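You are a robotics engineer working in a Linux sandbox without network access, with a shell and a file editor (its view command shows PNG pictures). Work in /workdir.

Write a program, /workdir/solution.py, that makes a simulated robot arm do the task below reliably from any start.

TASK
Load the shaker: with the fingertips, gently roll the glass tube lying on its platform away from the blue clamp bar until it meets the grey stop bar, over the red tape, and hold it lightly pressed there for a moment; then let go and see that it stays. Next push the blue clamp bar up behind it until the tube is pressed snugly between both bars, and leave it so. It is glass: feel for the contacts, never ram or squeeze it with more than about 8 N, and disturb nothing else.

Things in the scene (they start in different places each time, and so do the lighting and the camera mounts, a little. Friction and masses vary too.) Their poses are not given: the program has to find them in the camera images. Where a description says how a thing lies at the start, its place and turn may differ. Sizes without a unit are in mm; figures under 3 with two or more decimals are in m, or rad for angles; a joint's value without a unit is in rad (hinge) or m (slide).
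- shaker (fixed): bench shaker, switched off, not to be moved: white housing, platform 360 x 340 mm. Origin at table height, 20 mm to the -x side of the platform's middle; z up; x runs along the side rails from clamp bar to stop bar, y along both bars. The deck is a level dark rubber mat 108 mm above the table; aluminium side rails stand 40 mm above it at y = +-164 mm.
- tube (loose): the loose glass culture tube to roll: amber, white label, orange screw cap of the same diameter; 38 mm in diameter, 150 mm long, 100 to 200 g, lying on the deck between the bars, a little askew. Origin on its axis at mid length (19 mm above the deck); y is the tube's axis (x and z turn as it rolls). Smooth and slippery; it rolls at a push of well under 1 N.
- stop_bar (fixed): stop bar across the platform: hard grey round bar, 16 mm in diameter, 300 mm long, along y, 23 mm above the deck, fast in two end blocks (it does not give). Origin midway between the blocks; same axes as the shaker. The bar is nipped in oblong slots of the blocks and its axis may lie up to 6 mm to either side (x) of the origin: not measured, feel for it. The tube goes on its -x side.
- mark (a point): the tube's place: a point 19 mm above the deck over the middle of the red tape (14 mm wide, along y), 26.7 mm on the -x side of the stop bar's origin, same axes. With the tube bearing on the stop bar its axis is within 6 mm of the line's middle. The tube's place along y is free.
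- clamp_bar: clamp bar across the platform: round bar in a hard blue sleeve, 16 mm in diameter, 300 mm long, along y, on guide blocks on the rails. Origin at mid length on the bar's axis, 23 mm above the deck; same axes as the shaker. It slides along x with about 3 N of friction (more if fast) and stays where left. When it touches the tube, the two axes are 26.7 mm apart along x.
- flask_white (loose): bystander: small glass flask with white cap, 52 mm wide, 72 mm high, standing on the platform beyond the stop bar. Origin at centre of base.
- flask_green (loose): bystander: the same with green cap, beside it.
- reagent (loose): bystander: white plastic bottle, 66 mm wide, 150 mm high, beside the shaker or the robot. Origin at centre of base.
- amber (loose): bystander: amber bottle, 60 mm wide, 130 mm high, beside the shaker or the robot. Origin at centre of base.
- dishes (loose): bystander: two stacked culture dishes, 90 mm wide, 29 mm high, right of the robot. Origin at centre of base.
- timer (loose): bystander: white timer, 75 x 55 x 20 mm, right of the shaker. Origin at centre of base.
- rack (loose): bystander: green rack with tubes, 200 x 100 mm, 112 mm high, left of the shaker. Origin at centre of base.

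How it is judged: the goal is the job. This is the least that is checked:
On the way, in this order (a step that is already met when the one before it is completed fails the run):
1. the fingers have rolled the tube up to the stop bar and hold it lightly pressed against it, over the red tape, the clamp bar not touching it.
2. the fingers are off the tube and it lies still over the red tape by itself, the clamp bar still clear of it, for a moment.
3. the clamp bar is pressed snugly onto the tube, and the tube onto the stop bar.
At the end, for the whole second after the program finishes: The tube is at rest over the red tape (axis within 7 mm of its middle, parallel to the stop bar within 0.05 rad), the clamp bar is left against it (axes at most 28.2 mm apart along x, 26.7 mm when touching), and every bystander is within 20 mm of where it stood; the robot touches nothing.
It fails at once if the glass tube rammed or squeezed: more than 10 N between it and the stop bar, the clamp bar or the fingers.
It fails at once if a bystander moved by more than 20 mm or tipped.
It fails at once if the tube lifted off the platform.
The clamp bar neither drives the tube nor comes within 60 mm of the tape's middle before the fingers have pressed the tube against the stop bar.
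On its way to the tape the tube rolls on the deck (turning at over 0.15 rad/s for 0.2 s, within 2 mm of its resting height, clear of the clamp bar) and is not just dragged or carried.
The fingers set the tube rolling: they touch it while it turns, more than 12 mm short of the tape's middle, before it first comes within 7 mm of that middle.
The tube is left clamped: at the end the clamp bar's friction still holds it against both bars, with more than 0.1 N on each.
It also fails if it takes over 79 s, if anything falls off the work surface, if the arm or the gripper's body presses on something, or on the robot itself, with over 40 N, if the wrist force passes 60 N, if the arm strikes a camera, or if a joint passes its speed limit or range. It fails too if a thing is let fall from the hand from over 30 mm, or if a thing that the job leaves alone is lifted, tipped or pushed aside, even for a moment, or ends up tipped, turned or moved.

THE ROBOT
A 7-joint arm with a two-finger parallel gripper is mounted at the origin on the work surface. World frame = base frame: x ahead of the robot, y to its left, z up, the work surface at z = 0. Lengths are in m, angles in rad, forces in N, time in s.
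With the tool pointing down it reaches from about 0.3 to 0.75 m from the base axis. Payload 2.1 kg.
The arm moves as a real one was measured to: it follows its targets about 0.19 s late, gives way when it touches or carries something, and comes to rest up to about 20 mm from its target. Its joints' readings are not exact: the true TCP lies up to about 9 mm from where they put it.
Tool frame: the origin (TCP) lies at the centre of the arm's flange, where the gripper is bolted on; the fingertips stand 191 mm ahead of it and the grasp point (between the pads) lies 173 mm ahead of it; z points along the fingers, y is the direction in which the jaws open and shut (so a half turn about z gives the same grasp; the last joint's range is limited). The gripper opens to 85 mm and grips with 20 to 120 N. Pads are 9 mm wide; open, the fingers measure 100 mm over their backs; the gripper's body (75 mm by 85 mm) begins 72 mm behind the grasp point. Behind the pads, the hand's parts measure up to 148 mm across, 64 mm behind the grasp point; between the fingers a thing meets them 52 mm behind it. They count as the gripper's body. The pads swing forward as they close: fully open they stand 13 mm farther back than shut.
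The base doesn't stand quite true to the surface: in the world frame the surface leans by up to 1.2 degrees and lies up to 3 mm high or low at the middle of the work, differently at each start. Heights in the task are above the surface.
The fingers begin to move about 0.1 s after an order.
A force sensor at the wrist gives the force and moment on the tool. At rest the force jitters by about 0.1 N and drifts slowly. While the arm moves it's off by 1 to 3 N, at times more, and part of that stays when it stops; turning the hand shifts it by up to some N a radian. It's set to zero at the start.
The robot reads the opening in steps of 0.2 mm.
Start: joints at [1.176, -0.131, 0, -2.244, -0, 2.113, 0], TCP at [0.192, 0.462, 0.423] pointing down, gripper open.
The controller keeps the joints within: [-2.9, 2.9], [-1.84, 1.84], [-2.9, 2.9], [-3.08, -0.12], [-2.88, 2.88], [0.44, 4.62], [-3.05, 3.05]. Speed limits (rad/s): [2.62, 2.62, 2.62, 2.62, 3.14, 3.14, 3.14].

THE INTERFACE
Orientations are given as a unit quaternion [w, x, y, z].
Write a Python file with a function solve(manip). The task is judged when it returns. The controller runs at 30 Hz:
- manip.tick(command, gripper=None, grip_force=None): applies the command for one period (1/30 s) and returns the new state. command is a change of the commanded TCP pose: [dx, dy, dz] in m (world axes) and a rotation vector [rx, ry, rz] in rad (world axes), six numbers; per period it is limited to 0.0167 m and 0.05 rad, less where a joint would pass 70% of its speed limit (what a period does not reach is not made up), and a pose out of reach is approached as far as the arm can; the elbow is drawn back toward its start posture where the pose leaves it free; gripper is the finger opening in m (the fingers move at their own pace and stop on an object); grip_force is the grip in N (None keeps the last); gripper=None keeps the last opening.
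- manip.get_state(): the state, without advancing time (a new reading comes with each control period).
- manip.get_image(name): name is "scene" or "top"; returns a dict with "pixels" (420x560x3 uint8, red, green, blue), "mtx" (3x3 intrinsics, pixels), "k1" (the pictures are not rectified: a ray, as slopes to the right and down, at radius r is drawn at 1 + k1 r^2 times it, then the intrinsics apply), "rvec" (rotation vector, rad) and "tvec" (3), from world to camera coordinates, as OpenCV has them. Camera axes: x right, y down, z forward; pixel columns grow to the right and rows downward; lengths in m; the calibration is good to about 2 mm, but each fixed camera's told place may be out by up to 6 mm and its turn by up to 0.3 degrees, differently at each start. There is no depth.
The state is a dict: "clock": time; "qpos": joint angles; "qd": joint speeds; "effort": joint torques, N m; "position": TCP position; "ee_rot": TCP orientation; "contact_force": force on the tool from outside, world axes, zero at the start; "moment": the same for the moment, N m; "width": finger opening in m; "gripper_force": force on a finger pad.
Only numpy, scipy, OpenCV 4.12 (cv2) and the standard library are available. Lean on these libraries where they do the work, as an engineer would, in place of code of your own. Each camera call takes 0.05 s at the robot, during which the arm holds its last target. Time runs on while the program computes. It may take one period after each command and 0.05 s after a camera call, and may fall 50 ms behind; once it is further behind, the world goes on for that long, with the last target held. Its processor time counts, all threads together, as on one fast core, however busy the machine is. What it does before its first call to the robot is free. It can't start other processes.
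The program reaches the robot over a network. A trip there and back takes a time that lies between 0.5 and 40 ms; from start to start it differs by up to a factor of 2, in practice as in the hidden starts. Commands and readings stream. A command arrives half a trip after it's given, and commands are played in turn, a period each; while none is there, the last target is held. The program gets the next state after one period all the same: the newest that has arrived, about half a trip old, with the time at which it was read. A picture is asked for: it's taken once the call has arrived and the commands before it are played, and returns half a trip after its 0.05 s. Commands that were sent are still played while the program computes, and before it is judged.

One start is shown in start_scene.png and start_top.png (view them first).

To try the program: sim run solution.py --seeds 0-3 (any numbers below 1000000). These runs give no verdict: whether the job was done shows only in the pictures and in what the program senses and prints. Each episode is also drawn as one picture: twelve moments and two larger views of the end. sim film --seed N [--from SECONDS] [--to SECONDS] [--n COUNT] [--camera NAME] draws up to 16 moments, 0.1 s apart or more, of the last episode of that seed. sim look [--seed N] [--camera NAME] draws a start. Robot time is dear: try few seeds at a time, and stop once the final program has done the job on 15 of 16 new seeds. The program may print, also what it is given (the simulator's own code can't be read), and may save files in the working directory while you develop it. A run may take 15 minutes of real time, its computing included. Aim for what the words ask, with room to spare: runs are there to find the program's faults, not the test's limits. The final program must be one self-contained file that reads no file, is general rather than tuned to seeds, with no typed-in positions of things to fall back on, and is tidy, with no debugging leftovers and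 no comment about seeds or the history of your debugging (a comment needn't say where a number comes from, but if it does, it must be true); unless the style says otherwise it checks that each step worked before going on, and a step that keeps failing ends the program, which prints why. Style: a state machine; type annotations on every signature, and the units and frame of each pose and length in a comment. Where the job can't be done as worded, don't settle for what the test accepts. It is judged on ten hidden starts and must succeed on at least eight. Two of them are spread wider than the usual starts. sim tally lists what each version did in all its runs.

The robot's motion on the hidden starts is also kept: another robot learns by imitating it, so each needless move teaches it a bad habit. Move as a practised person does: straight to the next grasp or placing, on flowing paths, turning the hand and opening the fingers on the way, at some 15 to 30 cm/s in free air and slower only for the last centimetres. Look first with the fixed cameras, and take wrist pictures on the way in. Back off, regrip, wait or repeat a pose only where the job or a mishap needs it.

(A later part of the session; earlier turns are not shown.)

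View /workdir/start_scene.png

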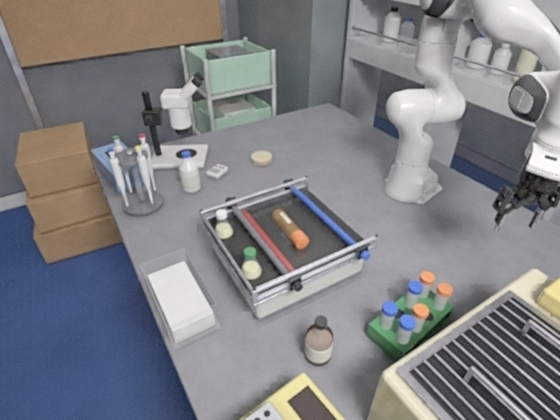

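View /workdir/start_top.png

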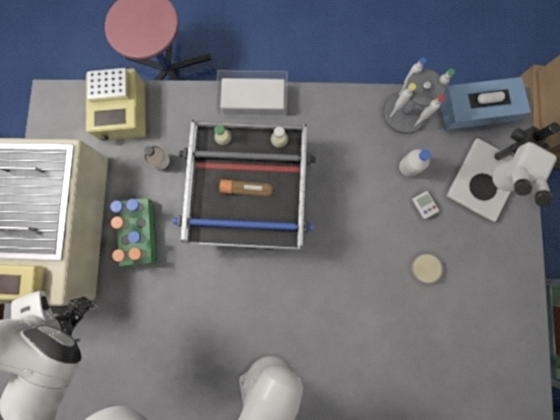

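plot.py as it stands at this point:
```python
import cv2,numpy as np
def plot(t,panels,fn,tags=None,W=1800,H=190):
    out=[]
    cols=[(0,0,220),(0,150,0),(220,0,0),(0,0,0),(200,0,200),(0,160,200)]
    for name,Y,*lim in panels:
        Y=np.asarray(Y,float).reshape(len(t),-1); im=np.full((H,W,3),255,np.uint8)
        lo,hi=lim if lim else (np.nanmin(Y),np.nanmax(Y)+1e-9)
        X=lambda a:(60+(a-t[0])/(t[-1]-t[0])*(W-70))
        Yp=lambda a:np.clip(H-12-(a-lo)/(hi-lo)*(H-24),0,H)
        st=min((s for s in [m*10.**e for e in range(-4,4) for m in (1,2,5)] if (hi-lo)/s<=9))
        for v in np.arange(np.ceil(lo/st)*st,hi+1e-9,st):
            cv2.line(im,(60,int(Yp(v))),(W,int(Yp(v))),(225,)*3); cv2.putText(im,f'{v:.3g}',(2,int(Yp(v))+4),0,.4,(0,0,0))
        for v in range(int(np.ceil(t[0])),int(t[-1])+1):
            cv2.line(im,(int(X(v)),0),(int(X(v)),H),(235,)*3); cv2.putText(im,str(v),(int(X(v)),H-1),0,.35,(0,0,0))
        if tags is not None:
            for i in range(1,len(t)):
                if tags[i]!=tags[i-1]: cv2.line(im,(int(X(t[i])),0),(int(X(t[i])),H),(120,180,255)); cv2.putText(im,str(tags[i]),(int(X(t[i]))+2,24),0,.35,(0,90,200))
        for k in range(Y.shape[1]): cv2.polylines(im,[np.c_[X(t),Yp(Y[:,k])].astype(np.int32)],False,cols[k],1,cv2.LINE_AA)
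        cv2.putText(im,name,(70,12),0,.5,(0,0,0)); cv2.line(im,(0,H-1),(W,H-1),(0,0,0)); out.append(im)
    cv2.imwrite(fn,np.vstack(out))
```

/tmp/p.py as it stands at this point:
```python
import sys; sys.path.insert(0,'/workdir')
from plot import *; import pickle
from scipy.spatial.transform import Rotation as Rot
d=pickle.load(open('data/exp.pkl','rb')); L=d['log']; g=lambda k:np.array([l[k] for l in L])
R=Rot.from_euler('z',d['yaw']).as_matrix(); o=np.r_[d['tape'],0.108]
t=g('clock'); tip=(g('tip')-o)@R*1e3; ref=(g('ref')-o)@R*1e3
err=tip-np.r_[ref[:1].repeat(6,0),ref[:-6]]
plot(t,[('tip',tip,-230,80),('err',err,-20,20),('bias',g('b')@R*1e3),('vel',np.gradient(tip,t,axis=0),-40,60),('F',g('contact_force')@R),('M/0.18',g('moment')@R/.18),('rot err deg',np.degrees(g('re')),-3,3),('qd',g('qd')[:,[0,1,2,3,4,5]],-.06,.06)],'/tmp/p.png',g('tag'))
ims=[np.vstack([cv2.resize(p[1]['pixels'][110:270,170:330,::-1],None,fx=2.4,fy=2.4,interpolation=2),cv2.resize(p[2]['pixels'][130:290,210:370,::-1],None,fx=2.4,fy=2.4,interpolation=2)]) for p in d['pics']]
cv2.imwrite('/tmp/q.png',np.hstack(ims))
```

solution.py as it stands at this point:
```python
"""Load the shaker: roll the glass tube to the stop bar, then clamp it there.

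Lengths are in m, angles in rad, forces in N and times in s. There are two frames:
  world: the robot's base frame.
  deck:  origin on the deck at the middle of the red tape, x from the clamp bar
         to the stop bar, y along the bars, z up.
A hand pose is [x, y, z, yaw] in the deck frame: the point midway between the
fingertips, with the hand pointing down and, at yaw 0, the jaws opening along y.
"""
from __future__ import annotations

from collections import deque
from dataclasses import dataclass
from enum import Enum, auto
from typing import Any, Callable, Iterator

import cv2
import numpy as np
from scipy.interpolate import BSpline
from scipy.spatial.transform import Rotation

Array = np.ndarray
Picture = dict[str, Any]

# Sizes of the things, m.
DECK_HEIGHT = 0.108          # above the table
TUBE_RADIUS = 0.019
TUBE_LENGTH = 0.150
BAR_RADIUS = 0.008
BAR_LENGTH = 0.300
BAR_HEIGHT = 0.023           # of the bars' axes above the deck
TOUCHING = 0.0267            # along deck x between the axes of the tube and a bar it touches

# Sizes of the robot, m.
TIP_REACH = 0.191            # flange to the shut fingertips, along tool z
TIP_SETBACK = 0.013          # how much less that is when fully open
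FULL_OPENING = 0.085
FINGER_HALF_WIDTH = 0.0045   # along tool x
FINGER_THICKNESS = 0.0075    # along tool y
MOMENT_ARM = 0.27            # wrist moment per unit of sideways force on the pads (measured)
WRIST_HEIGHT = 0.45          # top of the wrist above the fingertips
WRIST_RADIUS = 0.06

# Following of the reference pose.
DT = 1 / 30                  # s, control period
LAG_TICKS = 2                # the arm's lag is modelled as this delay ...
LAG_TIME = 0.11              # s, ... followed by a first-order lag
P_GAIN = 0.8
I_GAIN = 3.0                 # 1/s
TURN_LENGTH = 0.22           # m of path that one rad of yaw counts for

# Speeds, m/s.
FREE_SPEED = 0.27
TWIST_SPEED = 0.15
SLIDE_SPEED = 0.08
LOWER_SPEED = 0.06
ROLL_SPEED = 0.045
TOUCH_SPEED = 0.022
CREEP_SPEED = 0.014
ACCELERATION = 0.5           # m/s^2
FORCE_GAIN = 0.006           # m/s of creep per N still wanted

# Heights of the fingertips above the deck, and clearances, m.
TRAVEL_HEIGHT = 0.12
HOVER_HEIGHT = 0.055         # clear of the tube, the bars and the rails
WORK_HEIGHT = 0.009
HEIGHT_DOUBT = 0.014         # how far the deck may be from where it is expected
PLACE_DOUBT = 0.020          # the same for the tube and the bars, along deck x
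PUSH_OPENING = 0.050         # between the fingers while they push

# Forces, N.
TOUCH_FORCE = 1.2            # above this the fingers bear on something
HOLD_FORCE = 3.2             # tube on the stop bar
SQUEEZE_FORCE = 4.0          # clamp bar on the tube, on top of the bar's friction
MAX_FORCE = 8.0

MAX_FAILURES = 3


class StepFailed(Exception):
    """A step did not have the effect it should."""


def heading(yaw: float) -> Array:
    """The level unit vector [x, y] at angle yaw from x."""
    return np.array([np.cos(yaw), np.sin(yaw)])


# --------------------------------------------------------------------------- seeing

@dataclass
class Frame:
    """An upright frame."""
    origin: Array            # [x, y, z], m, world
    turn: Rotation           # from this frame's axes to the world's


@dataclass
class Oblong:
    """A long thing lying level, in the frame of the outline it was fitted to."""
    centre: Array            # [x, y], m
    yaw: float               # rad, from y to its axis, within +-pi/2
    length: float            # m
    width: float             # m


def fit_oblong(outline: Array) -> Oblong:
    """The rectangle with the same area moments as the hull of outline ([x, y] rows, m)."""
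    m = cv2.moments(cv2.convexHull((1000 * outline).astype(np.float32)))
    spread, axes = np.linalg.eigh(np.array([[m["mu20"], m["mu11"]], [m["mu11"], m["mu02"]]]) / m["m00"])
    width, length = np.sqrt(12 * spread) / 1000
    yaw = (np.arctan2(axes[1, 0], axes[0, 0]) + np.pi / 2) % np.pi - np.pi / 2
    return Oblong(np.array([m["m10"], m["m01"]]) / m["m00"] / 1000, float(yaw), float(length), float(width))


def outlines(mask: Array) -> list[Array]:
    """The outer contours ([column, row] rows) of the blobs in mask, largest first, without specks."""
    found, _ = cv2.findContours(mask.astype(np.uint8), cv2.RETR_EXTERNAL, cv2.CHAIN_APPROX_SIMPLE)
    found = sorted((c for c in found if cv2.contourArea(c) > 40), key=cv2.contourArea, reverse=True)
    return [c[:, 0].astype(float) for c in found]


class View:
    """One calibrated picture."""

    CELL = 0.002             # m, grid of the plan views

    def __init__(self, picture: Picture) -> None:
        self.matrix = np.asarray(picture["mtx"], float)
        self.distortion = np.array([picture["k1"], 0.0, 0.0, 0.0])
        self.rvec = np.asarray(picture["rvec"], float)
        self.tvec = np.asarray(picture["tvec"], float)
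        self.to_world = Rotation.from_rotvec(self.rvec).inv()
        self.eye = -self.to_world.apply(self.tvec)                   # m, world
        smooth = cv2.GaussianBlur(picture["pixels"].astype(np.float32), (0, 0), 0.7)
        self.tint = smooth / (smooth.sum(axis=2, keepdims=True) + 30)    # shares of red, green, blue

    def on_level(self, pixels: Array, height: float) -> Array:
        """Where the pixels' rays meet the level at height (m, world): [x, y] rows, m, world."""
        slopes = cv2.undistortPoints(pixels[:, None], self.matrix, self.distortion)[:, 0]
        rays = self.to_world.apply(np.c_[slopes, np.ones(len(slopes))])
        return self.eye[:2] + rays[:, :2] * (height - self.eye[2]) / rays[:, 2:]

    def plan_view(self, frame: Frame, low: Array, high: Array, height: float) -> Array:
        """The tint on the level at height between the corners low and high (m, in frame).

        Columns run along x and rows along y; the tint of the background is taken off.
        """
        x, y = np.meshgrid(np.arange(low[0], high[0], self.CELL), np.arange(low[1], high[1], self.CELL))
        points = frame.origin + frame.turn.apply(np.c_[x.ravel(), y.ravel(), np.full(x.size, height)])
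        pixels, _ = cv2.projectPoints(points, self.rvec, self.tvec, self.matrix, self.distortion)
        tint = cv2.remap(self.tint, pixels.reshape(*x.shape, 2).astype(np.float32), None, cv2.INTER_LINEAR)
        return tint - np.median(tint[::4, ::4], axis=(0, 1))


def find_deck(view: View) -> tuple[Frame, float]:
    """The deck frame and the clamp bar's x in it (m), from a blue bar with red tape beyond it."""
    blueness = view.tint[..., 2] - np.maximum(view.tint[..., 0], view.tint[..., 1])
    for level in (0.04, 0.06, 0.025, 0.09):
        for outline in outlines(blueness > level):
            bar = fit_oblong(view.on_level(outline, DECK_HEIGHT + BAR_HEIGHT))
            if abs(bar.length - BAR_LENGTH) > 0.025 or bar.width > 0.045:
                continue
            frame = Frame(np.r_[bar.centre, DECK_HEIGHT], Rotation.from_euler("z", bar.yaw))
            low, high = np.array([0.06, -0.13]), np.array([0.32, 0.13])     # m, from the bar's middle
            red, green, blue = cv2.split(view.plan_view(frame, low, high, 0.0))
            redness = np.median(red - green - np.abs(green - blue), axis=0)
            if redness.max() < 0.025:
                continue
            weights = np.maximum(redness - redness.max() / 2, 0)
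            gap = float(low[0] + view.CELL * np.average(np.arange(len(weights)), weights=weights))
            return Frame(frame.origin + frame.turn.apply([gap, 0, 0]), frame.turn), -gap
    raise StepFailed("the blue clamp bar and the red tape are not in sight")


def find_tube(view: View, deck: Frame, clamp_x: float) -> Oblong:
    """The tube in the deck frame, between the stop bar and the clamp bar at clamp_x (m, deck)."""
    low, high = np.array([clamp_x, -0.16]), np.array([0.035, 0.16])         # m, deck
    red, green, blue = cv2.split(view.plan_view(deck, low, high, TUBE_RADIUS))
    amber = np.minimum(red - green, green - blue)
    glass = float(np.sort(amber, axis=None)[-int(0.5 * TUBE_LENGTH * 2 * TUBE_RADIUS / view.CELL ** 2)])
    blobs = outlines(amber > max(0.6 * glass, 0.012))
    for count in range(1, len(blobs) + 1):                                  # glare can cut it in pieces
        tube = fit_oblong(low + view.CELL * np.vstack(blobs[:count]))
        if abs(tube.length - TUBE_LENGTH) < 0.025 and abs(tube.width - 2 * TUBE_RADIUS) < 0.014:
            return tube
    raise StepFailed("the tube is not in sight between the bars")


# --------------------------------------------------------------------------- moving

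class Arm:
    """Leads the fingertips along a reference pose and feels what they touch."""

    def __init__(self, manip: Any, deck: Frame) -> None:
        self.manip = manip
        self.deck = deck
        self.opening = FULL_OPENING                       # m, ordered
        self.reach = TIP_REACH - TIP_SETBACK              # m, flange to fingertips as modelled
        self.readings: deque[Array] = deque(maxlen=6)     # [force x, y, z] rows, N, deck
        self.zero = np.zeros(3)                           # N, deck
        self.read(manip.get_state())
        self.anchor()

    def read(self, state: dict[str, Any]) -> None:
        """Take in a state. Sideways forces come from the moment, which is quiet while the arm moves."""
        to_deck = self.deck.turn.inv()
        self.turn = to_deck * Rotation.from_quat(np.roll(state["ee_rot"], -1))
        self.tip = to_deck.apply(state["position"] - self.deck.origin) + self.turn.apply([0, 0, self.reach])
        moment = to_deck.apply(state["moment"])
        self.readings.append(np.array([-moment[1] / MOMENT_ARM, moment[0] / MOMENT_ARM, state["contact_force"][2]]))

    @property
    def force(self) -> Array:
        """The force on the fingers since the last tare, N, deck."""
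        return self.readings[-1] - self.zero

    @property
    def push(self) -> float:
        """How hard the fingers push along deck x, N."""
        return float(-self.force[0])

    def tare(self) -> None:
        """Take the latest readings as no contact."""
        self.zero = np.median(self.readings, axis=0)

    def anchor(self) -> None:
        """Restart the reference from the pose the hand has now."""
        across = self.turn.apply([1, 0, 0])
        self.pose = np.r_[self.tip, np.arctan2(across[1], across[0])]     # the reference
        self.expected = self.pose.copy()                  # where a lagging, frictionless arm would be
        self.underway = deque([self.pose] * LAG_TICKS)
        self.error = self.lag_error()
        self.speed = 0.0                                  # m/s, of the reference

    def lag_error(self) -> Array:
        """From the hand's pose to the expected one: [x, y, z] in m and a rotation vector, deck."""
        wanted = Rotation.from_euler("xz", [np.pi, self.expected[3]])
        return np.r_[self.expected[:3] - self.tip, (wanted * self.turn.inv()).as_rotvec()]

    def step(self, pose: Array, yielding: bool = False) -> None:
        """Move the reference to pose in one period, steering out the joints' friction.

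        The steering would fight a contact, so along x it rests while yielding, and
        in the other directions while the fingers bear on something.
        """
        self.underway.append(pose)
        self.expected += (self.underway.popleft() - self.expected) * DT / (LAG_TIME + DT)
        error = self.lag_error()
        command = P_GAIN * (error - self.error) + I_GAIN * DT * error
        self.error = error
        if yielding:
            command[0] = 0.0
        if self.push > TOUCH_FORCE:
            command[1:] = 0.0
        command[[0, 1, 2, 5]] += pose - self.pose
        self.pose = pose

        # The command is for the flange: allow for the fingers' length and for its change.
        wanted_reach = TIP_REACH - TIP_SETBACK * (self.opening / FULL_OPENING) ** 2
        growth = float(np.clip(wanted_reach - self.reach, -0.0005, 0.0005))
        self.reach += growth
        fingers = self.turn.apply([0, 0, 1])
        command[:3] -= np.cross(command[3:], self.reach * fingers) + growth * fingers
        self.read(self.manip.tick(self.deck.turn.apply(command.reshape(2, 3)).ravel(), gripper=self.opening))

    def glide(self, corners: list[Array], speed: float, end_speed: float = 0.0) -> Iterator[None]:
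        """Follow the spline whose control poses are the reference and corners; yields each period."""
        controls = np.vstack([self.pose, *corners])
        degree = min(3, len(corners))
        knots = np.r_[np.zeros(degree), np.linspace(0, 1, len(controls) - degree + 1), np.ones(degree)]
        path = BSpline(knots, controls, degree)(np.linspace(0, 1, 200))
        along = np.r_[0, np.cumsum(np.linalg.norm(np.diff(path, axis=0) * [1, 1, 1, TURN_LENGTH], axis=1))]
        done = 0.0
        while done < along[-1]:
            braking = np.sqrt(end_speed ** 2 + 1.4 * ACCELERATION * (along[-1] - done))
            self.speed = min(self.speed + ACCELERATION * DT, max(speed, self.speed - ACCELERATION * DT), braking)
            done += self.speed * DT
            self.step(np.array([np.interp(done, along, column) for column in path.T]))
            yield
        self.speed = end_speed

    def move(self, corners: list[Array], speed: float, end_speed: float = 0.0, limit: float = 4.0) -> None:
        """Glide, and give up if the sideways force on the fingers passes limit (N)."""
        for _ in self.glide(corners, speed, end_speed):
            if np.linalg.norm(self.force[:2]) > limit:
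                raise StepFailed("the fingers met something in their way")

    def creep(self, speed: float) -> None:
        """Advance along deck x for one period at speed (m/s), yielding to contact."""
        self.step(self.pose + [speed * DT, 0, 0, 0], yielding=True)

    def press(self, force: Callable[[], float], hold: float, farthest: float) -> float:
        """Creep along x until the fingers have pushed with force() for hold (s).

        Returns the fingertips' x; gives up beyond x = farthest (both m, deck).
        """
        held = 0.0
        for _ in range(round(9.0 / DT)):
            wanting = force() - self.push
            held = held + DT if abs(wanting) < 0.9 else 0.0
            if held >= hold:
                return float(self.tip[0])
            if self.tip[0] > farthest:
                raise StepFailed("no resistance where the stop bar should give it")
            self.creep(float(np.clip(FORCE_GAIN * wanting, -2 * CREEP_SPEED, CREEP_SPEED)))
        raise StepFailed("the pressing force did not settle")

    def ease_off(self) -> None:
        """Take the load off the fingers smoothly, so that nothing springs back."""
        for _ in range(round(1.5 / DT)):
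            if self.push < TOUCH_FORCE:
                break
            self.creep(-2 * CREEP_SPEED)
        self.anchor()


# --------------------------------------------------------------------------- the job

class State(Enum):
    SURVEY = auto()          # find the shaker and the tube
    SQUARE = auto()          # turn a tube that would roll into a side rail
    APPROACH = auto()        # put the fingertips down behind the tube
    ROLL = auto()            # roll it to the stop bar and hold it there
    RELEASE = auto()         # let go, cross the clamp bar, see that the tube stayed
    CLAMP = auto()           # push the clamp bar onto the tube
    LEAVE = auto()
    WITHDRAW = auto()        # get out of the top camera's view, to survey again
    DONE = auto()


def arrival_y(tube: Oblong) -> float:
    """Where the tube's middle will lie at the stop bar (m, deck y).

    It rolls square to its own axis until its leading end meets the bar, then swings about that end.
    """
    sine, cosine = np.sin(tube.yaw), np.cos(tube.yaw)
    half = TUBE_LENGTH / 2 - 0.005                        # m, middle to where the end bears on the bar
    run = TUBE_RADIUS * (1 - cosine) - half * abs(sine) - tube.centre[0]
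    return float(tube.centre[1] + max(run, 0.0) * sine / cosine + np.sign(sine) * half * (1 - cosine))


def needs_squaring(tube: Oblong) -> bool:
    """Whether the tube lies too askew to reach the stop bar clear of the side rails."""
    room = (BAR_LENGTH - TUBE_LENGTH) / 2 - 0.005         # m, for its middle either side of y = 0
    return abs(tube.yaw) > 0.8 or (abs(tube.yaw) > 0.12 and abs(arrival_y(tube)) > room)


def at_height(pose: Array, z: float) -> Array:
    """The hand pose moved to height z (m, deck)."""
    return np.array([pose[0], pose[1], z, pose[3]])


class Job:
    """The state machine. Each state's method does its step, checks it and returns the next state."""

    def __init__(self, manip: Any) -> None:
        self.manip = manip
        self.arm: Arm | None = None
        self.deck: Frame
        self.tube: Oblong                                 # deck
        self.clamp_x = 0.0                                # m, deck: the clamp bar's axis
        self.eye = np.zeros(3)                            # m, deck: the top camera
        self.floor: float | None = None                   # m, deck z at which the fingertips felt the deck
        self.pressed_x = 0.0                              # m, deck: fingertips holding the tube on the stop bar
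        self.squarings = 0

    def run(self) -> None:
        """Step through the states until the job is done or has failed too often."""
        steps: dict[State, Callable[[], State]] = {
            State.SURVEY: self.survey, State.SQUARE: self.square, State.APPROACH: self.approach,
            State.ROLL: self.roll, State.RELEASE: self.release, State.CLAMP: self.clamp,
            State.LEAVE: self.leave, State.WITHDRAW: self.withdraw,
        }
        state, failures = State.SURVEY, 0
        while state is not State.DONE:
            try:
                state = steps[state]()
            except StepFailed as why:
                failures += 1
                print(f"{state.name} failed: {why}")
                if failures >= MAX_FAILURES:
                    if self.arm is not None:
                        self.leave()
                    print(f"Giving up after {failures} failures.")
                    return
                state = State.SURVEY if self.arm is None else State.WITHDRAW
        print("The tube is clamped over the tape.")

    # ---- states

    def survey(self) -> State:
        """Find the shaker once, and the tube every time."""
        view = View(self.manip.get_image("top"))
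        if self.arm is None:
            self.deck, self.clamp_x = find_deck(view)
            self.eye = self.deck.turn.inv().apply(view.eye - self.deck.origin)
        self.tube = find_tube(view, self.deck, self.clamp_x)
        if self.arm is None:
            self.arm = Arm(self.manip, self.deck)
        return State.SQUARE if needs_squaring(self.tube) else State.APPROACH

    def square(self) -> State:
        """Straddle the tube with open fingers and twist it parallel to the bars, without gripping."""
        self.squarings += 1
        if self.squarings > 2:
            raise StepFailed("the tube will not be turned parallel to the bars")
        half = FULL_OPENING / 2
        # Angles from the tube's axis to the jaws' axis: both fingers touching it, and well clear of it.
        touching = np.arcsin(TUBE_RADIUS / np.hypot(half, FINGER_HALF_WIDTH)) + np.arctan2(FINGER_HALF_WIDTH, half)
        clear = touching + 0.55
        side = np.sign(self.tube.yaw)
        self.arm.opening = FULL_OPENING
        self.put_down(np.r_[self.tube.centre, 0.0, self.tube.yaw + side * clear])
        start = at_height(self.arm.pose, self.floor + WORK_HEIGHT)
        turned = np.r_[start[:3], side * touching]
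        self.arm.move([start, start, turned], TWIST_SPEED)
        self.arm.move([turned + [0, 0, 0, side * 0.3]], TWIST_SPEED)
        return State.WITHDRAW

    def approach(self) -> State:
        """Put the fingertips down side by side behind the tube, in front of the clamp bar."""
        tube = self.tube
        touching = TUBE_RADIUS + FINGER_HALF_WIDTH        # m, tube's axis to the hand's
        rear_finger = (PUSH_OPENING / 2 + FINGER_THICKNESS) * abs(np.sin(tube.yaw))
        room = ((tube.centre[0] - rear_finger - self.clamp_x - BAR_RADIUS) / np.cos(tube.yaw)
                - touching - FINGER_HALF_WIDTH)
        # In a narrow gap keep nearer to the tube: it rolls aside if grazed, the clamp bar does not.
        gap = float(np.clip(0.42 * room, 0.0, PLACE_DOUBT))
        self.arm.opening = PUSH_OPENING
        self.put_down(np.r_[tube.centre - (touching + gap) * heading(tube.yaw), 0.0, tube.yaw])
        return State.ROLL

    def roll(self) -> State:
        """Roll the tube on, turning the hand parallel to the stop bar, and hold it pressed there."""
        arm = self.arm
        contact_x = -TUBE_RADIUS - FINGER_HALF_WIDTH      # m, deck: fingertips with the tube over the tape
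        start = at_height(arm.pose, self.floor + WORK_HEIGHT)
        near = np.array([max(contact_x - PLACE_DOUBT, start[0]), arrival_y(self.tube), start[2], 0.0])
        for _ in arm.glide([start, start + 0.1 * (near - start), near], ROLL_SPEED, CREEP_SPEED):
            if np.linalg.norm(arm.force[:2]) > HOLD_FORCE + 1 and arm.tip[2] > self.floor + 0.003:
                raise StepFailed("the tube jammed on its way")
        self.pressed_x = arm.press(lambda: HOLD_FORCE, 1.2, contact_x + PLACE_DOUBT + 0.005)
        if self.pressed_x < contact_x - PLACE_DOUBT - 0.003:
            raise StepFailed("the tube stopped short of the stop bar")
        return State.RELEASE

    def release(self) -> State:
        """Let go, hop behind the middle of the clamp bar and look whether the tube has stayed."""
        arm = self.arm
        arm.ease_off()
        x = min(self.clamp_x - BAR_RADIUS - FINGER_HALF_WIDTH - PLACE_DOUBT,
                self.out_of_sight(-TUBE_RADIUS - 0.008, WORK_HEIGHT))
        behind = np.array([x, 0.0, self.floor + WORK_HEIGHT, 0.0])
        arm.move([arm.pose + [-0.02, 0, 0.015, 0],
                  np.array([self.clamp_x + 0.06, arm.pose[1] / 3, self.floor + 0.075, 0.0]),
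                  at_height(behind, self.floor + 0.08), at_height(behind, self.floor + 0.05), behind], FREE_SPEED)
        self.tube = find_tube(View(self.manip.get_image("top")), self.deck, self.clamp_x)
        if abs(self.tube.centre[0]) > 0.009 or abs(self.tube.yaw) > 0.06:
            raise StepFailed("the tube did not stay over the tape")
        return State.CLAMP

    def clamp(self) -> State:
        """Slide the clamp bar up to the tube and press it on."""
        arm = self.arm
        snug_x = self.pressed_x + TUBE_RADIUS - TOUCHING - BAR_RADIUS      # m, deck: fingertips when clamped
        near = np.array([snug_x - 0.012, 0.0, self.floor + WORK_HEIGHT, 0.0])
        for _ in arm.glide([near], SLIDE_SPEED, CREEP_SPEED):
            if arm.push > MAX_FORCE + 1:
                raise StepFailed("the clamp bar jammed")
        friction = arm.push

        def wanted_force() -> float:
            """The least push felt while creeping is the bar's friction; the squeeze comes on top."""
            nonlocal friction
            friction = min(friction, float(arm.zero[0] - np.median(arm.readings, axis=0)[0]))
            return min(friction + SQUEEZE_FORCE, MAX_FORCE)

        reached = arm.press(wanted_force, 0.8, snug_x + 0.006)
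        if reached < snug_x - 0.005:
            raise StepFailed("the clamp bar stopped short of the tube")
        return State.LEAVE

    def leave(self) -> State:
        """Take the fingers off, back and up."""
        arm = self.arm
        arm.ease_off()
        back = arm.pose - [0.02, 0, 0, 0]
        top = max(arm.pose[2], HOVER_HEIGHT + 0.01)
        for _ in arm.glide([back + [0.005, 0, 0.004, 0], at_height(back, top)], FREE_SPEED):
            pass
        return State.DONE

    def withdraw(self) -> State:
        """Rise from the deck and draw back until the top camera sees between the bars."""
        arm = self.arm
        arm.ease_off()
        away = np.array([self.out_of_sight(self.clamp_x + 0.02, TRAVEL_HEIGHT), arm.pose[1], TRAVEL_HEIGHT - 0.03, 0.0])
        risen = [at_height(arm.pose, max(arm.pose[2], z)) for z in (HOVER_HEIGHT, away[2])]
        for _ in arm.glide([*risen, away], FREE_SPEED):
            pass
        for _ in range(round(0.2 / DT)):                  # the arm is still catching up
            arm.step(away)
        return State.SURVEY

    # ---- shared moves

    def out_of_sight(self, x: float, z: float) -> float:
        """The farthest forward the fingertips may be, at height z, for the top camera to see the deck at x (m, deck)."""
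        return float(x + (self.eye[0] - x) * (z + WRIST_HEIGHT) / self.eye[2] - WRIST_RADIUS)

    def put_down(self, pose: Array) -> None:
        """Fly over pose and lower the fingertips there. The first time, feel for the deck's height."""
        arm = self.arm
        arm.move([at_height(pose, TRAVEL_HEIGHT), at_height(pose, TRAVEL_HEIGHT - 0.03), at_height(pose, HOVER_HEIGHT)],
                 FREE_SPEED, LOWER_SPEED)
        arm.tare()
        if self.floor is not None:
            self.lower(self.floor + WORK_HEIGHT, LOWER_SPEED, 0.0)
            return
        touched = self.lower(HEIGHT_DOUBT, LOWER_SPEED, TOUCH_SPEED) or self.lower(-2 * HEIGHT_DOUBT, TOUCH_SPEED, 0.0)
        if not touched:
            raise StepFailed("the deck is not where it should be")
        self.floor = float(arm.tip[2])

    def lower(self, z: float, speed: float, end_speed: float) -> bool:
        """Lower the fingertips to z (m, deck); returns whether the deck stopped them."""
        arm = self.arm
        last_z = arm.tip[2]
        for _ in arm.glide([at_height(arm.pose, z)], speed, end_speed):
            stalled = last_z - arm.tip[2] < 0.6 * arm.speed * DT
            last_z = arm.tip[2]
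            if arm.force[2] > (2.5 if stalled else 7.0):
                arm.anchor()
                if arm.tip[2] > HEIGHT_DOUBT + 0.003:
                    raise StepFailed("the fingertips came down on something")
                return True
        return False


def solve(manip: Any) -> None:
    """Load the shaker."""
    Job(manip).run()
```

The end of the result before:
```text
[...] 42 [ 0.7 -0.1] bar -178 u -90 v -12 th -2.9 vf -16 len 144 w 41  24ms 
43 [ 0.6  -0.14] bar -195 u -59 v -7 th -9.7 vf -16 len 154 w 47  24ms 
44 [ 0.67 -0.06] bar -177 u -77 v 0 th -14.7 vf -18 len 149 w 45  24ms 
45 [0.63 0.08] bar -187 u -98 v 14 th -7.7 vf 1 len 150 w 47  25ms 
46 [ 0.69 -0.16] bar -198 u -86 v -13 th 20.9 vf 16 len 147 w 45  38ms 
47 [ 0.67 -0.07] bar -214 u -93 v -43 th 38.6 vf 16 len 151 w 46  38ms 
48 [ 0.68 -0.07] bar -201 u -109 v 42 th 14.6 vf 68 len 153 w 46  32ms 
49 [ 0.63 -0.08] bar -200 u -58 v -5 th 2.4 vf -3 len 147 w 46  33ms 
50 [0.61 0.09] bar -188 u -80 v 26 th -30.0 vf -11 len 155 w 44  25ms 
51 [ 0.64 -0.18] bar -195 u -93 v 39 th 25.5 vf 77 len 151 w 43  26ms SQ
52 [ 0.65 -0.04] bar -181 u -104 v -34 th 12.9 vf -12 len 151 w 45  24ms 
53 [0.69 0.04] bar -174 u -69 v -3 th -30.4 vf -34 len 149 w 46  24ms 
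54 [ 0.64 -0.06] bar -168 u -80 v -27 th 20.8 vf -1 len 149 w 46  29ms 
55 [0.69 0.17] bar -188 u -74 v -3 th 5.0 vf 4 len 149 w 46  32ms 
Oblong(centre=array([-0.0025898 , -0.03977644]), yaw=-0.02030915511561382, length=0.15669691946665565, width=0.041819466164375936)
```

```bash
cd /workdir; sed -i 's/abs(tube.width - 2 \* TUBE_RADIUS) < 0.014/abs(tube.width - 2 * TUBE_RADIUS) < 0.018/' solution.py
cat > devtail.py <<'E'

import pickle as _pk, sys as _sys, time as _time
class _Spy:
    def __init__(s,m): s.m=m; s.log=[]; s.pics=[]; s.job=None; s.tag=''
    def get_state(s): return s.m.get_state()
    def get_image(s,n):
        p=s.m.get_image(n); s.pics.append(p); return p
    def tick(s,c,gripper=None,grip_force=None):
        st=s.m.tick(c,gripper=gripper); a=s.job.arm
        f=_sys._getframe(); names=[]
        while f: names.append(f.f_code.co_name); f=f.f_back
        tag=[n for n in names if n in('square','approach','roll','release','clamp','leave','withdraw')]; tag=tag[0][:3] if tag else '?'
        tag+=''.join('.'+n[:2] for n in names if n in('lower','press','ease_off'))
        s.log.append(dict(st,tag=tag,tip=a.tip.copy(),ref=a.pose.copy(),err=a.error.copy(),f=a.force.copy(),cmd=np.array(c),floor=s.job.floor))
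        return st
def solve(manip):
    s=_Spy(manip); j=s.job=Job(s)
    try: j.run()
    finally:
        import hashlib; h=hashlib.md5(s.pics[0]['tvec'].tobytes()).hexdigest()[:5]
        _pk.dump(dict(log=s.log,pics=s.pics,R=j.deck.turn.as_matrix(),o=j.deck.origin),open(f'data/r_{h}.pkl','wb'))
        L=s.log; g=lambda k,t:np.array([l[k] for l in L if l['tag']==t])
        t0=find_tube(View(s.pics[0]),j.deck,j.clamp_x)
        print(h,'start bar %.0f tube %.0f %.0f %.0f pred y %.0f'%(j.clamp_x*1e3,*t0.centre*1e3,np.degrees(t0.yaw),arrival_y(j.tube if 0 else t0)*1e3),'| floor %.1f pressed %.1f'%(j.floor*1e3,j.pressed_x*1e3),'| seen %.1f %.0f %.1f'%(*j.tube.centre*1e3,np.degrees(j.tube.yaw)))
        if len(g('f','cla.pr')):
            print('roll peak %.1f clamp fric %.1f end %.1f peak %.1f  dx %.1f'%(-g('f','rol.pr')[:,0].min(),-g('f','cla.pr')[:,0].max(),-g('f','cla.pr')[-1,0],-np.r_[g('f','cla'),g('f','cla.pr')][:,0].min(),(j.pressed_x-g('tip','cla.pr')[-1,0])*1e3),
              'minz',[round((g('tip',t)[20:,2].min()-j.floor)*1e3,1) for t in('rol','rol.pr','rel','cla','cla.pr') if len(g('tip',t))>20])
E
cat > run.sh <<'E'
cat solution.py devtail.py > dev.py; sim run dev.py --seeds $1
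E
cat > pl.py <<'E'
from plot import *; import pickle,sys
d=pickle.load(open(f'data/r_{sys.argv[1]}.pkl','rb')); L=d['log']; g=lambda k:np.array([l[k] for l in L]); R=d['R']
t=g('clock'); tip=g('tip')*1e3; fl=L[-1]['floor']*1e3
plot(t,[('tip',tip,-260,130),('z-floor',np.c_[tip[:,2]-fl,g('ref')[:,2]*1e3-fl],-3,25),('err',g('err')[:,:3]*1e3,-12,12),('rot err',np.degrees(g('err')[:,3:]),-2,2),('vel',np.gradient(tip,t,axis=0),-90,100),('F raw',g('contact_force')@R),('f',g('f'))],sys.argv[2] if len(sys.argv)>2 else '/tmp/p.png',g('tag'))
E
bash run.sh 0; bash run.sh 12
```

```text
seed 0: ran (18.89 s)
  peaks (forces smoothed over 0.04 s; joint_speed as a share of its limit): {'wrist_N': 9.55, 'joint_speed': 0.37}
  printed:
    The tube is clamped over the tape.
    89c78 start bar -190 tube -104 6 19 pred y 38 | floor 7.3 pressed -27.6 | seen -2.5 37 0.1
    roll peak 3.6 clamp fric 3.3 end 7.3 peak 7.3  dx 15.1 minz [np.float64(6.6), np.float64(8.5), np.float64(16.9), np.float64(13.9), np.float64(11.3)]
seed 0 drawn, picture: /workdir/pics/film_10_0.png
1 run
seed 12: ran (18.72 s, 0.05 s of it while the program computed)
  peaks (forces smoothed over 0.04 s; joint_speed as a share of its limit): {'wrist_N': 9.94, 'joint_speed': 0.34}
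  printed:
    The tube is clamped over the tape.
    d607d start bar -178 tube -119 -38 -2 pred y -43 | floor 6.2 pressed -19.2 | seen 3.3 -44 -0.5
    roll peak 3.2 clamp fric 3.5 end 7.5 peak 7.5  dx 15.4 minz [np.float64(1.8), np.float64(8.4), np.float64(15.4), np.float64(13.3), np.float64(11.3)]
seed 12 drawn, picture: /workdir/pics/film_11_12.png
1 run
```

```bash
cd /workdir; python3 pl.py 89c78 /tmp/p.png; python3 pl.py d607d /tmp/p2.png
```

View /tmp/p.png

View /tmp/p2.png

View /workdir/pics/film_11_12.png

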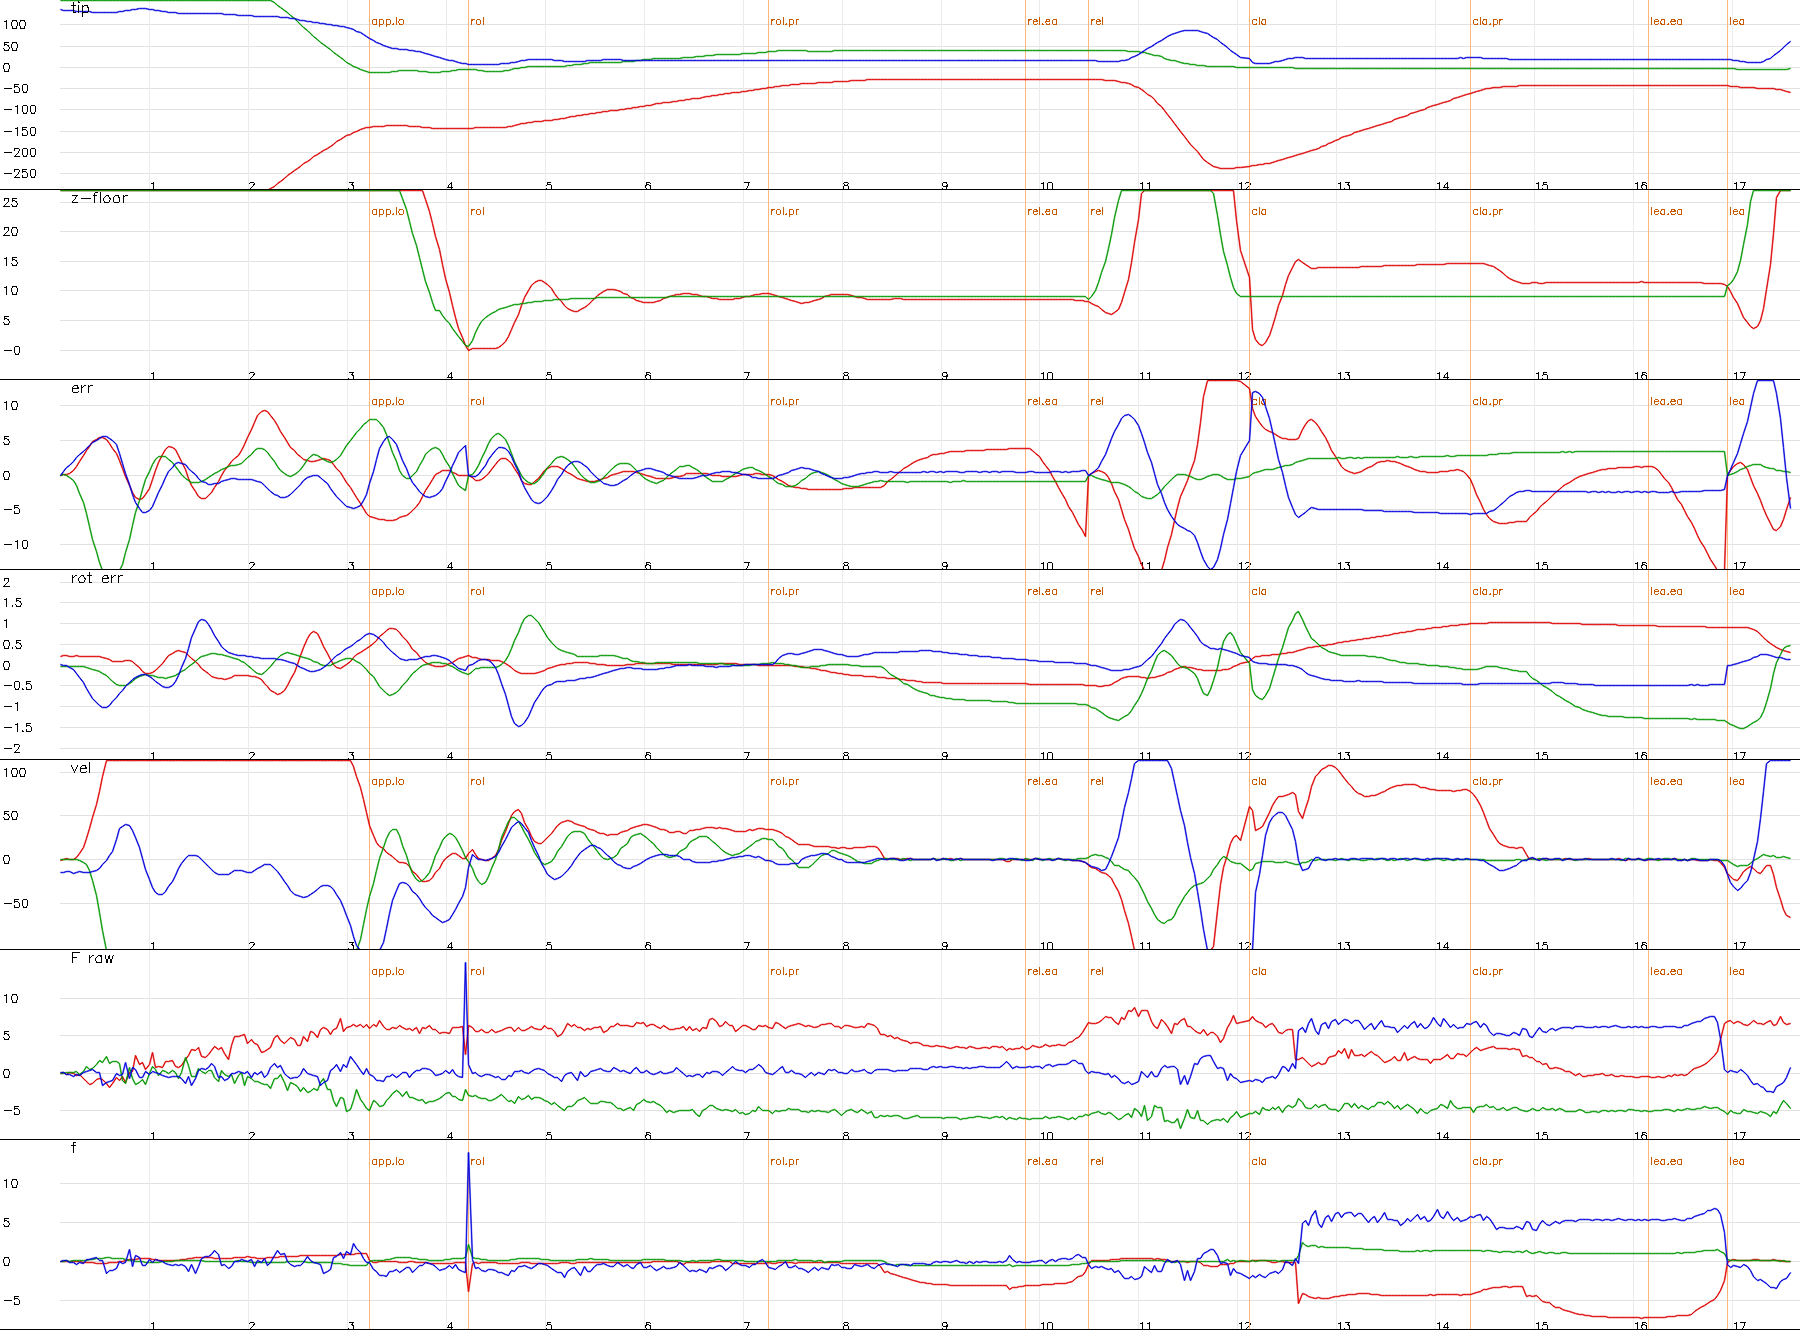

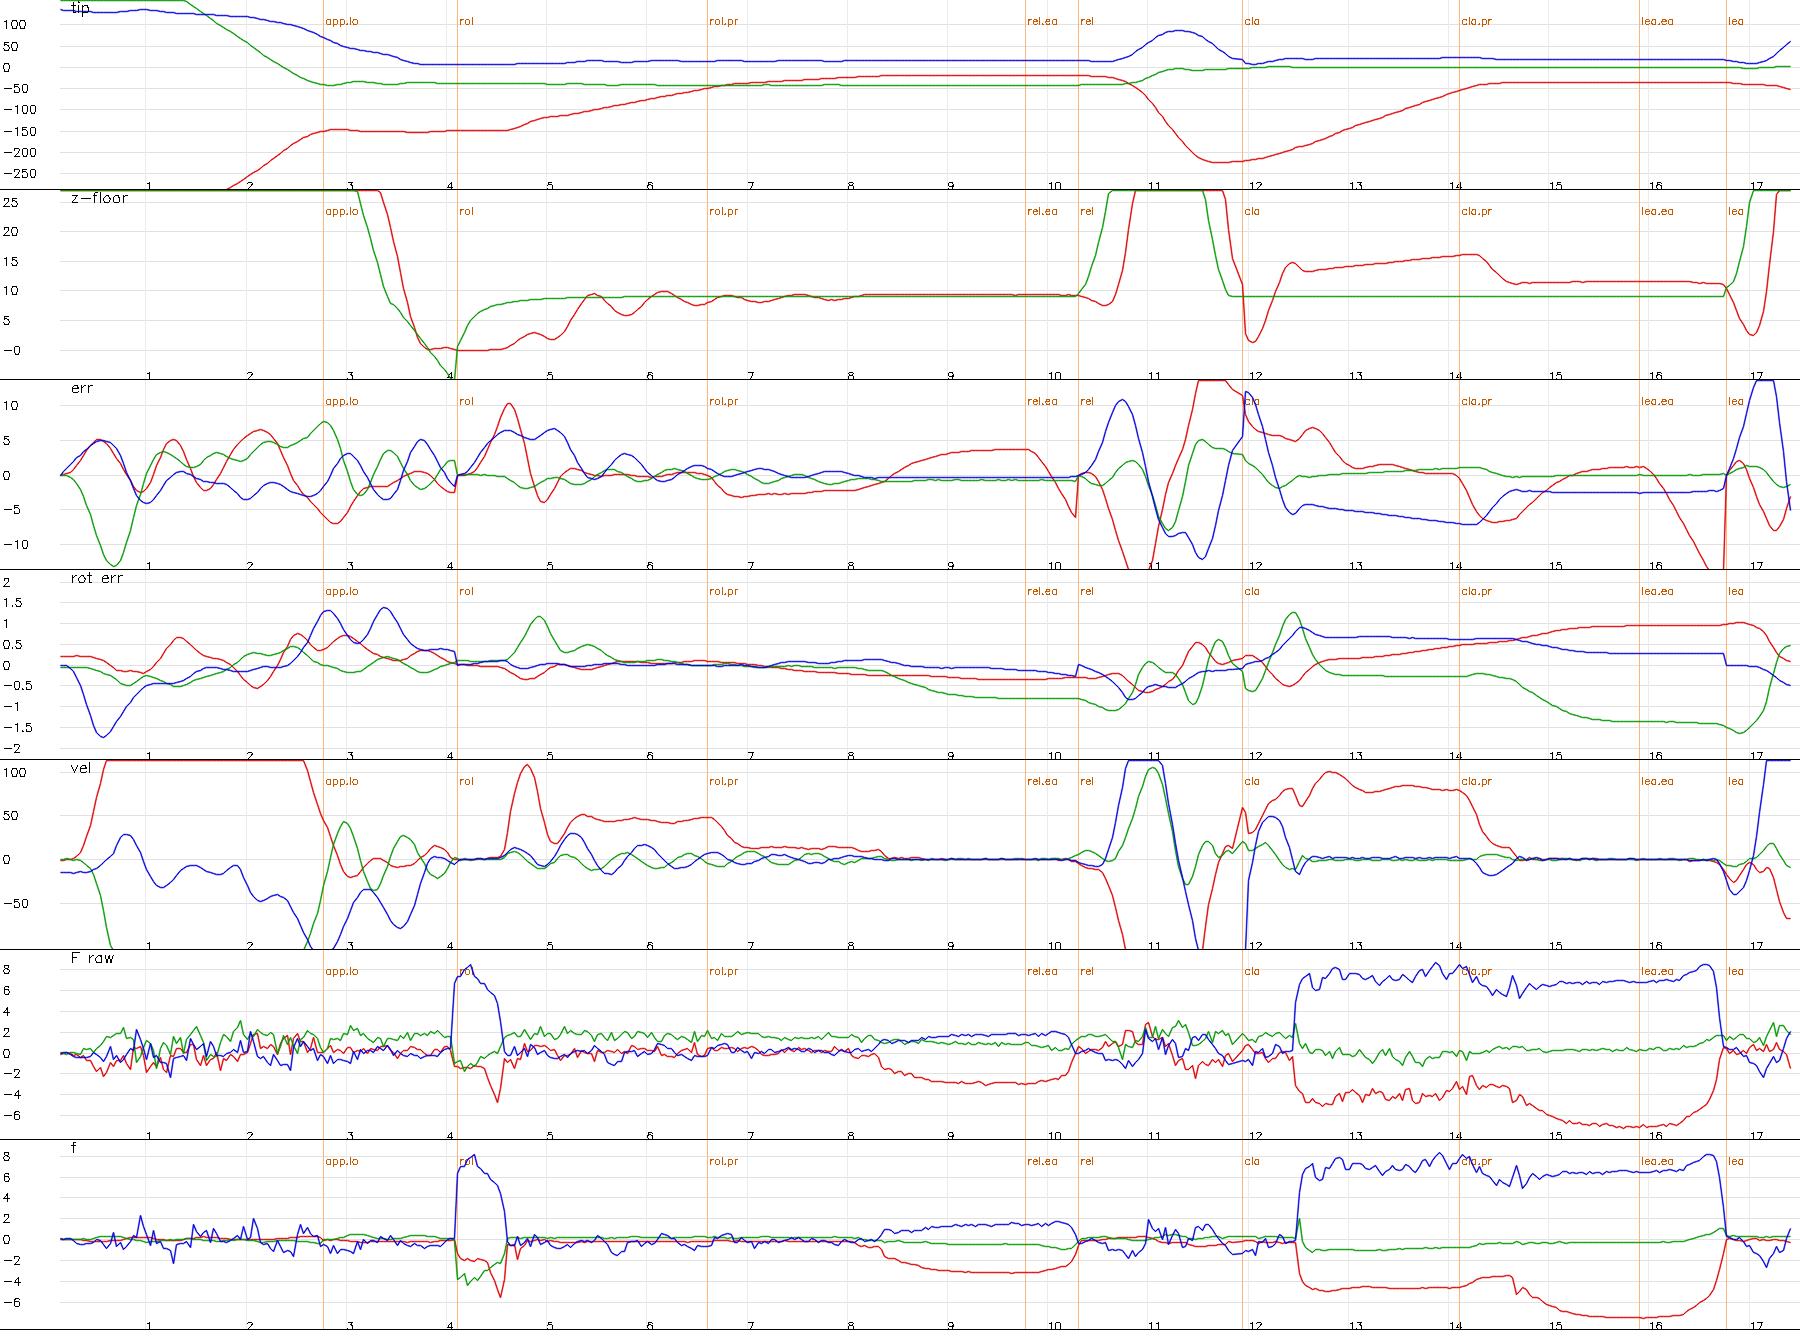

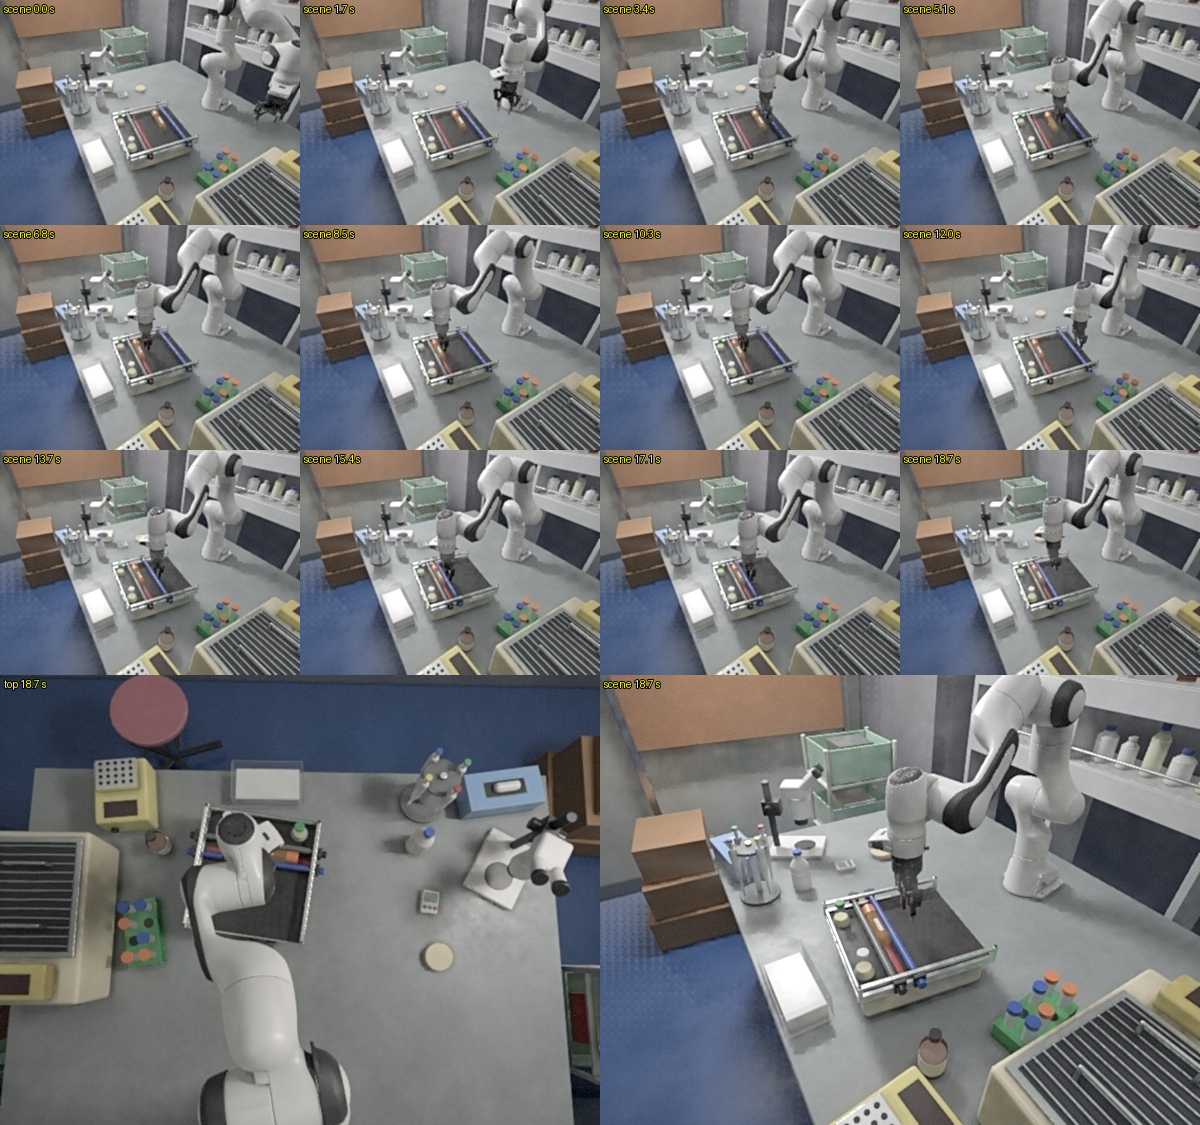

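```bash
cd /workdir; cat > ident.py <<'E'
import numpy as np,pickle
from scipy.spatial.transform import Rotation as Rot
DH=[(0,.333,0),(0,0,-np.pi/2),(0,.316,np.pi/2),(.0825,0,np.pi/2),(-.0825,.384,-np.pi/2),(0,0,np.pi/2),(.088,.107,np.pi/2)]
def fk(q):
    T=np.eye(4); Z=[];P=[]
    for (a,d,al),t in zip(DH,q):
        ca,sa,c,s=np.cos(al),np.sin(al),np.cos(t),np.sin(t)
        T=T@np.array([[c,-s,0,a],[s*ca,c*ca,-sa,-d*sa],[s*sa,c*sa,ca,d*ca],[0,0,0,1]]); Z.append(T[:3,2]);P.append(T[:3,3])
    Z=np.array(Z);P=np.array(P)
    return T,np.r_[np.cross(Z,T[:3,3]-P).T,Z.T]
if __name__=='__main__':
  for h in ('89c78','d607d'):
    L=pickle.load(open(f'data/r_{h}.pkl','rb'))['log']; g=lambda k:np.array([l[k] for l in L])
    q=g('qpos'); t=g('clock'); print(fk(q[50])[0][:3,3]-g('position')[50], np.round(np.sort(np.diff(t))[-4:],3))
    p=np.array([0.192,0.462,0.423]); q0=np.array([1.176,-0.131,0,-2.244,0,2.113,0]); qc=q0.copy(); QC=[]
    for c in g('cmd'):
        T,J=fk(qc); Tp=T[:3,3]+c[:3]; TR=Rot.from_rotvec(c[3:])*Rot.from_matrix(T[:3,:3])
        Ji=np.linalg.pinv(J); qc=qc+(np.eye(7)-Ji@J)@(q0-qc)*0.03
        for _ in range(3):
            T,J=fk(qc); qc=qc+np.linalg.pinv(J)@np.r_[Tp-T[:3,3],(TR*Rot.from_matrix(T[:3,:3]).inv()).as_rotvec()]
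        QC.append(qc)
    QC=np.array(QC); qd=g('qd'); qdd=np.gradient(qd,t,axis=0); free=(np.abs(g('f')[:,:2]).max(1)<1)&(g('f')[:,2]<3)
    rows=[];Y=[]
    for dl in (1,2,3):
        A=[];Y=[]
        for i in range(5,len(t)):
            if not free[i] or np.abs(qd[i,[1,3]]).min()<0.01: continue
            T,J=fk(q[i]); Tc,_=fk(QC[i-dl]); e=np.r_[Tc[:3,3]-T[:3,3],Rot.from_matrix(Tc[:3,:3]@T[:3,:3].T).as_rotvec()]
            W=np.array([1,1,1,.2,.2,.2])[:,None]
            A.append(W*np.c_[J*qd[i],J*qdd[i],J*np.tanh(qd[i]/.01),J]); Y.append(e*W[:,0])
        A=np.vstack(A);Y=np.concatenate(Y); x=np.linalg.lstsq(A,Y,rcond=None)[0]
        print(dl,'rms',np.std(A@x-Y)*1e3,np.std(Y)*1e3); print(np.round(x.reshape(4,7),4))
E
python3 ident.py
```

```text
[-1.25820148e-07 -1.18377534e-07  2.59994261e-05] [0.033 0.033 0.033 0.092]
1 rms 2.936191808835643 14.986616405130306
[[ 0.1515  0.1939  0.152   0.2039  0.1184  0.2536  0.1141]
 [ 0.007   0.0208  0.0135  0.0229  0.0014  0.0166  0.0047]
 [-0.0005  0.0142  0.0026  0.0131  0.0153  0.0016  0.0264]
 [-0.0111 -0.0079  0.0078  0.0047  0.0005 -0.0155  0.0022]]
2 rms 2.56213108367786 12.869234952367721
[[ 1.175e-01  1.740e-01  1.237e-01  1.808e-01  1.005e-01  2.283e-01
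   9.020e-02]
 [ 4.600e-03  1.530e-02  8.700e-03  1.670e-02 -2.000e-04  1.170e-02
   1.100e-03]
 [ 2.000e-04  1.260e-02  2.400e-03  1.160e-02  1.390e-02  2.300e-03
   2.580e-02]
 [-1.310e-02 -7.000e-03  1.030e-02  6.100e-03  8.000e-04 -1.590e-02
   2.200e-03]]
3 rms 2.3279796586141974 10.768754417892346
[[ 0.0835  0.1508  0.0949  0.155   0.0787  0.1992  0.0643]
 [ 0.0024  0.0101  0.0046  0.0112 -0.0019  0.0073 -0.0022]
 [ 0.0007  0.0113  0.0022  0.0105  0.0128  0.003   0.0252]
 [-0.0147 -0.0062  0.0123  0.0072  0.0009 -0.016   0.0022]]
[ 2.35117955e-08 -1.29911881e-09  2.59999893e-05] [0.033 0.033 0.033 0.1  ]
1 rms 2.9491369946611843 13.93018844113857
[[ 0.1344  0.189   0.0903  0.2052  0.0544  0.2576  0.1841]
 [ 0.01    0.0202  0.0167  0.0217  0.004   0.0163  0.0096]
 [ 0.0063  0.0129  0.0074  0.0115  0.0231  0.0047  0.0237]
 [-0.0267 -0.0083  0.0247  0.0055 -0.0009 -0.0141 -0.002 ]]
2 rms 2.6056528229433016 11.988334868038441
[[ 0.1033  0.1698  0.0753  0.1823  0.0428  0.2323  0.1544]
 [ 0.0071  0.0147  0.0122  0.0158  0.0015  0.0115  0.0056]
 [ 0.006   0.0117  0.0061  0.0106  0.0219  0.0055  0.0229]
 [-0.0288 -0.0076  0.0274  0.0065 -0.0006 -0.0144 -0.0023]]
3 rms 2.392422109306334 10.052790811131667
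[[ 0.0716  0.1472  0.0585  0.157   0.0252  0.2035  0.124 ]
 [ 0.0046  0.0096  0.008   0.0104 -0.0009  0.0072  0.002 ]
 [ 0.0057  0.0108  0.0049  0.0098  0.021   0.0063  0.022 ]
 [-0.0305 -0.007   0.0296  0.0073 -0.0004 -0.0146 -0.0025]]
```

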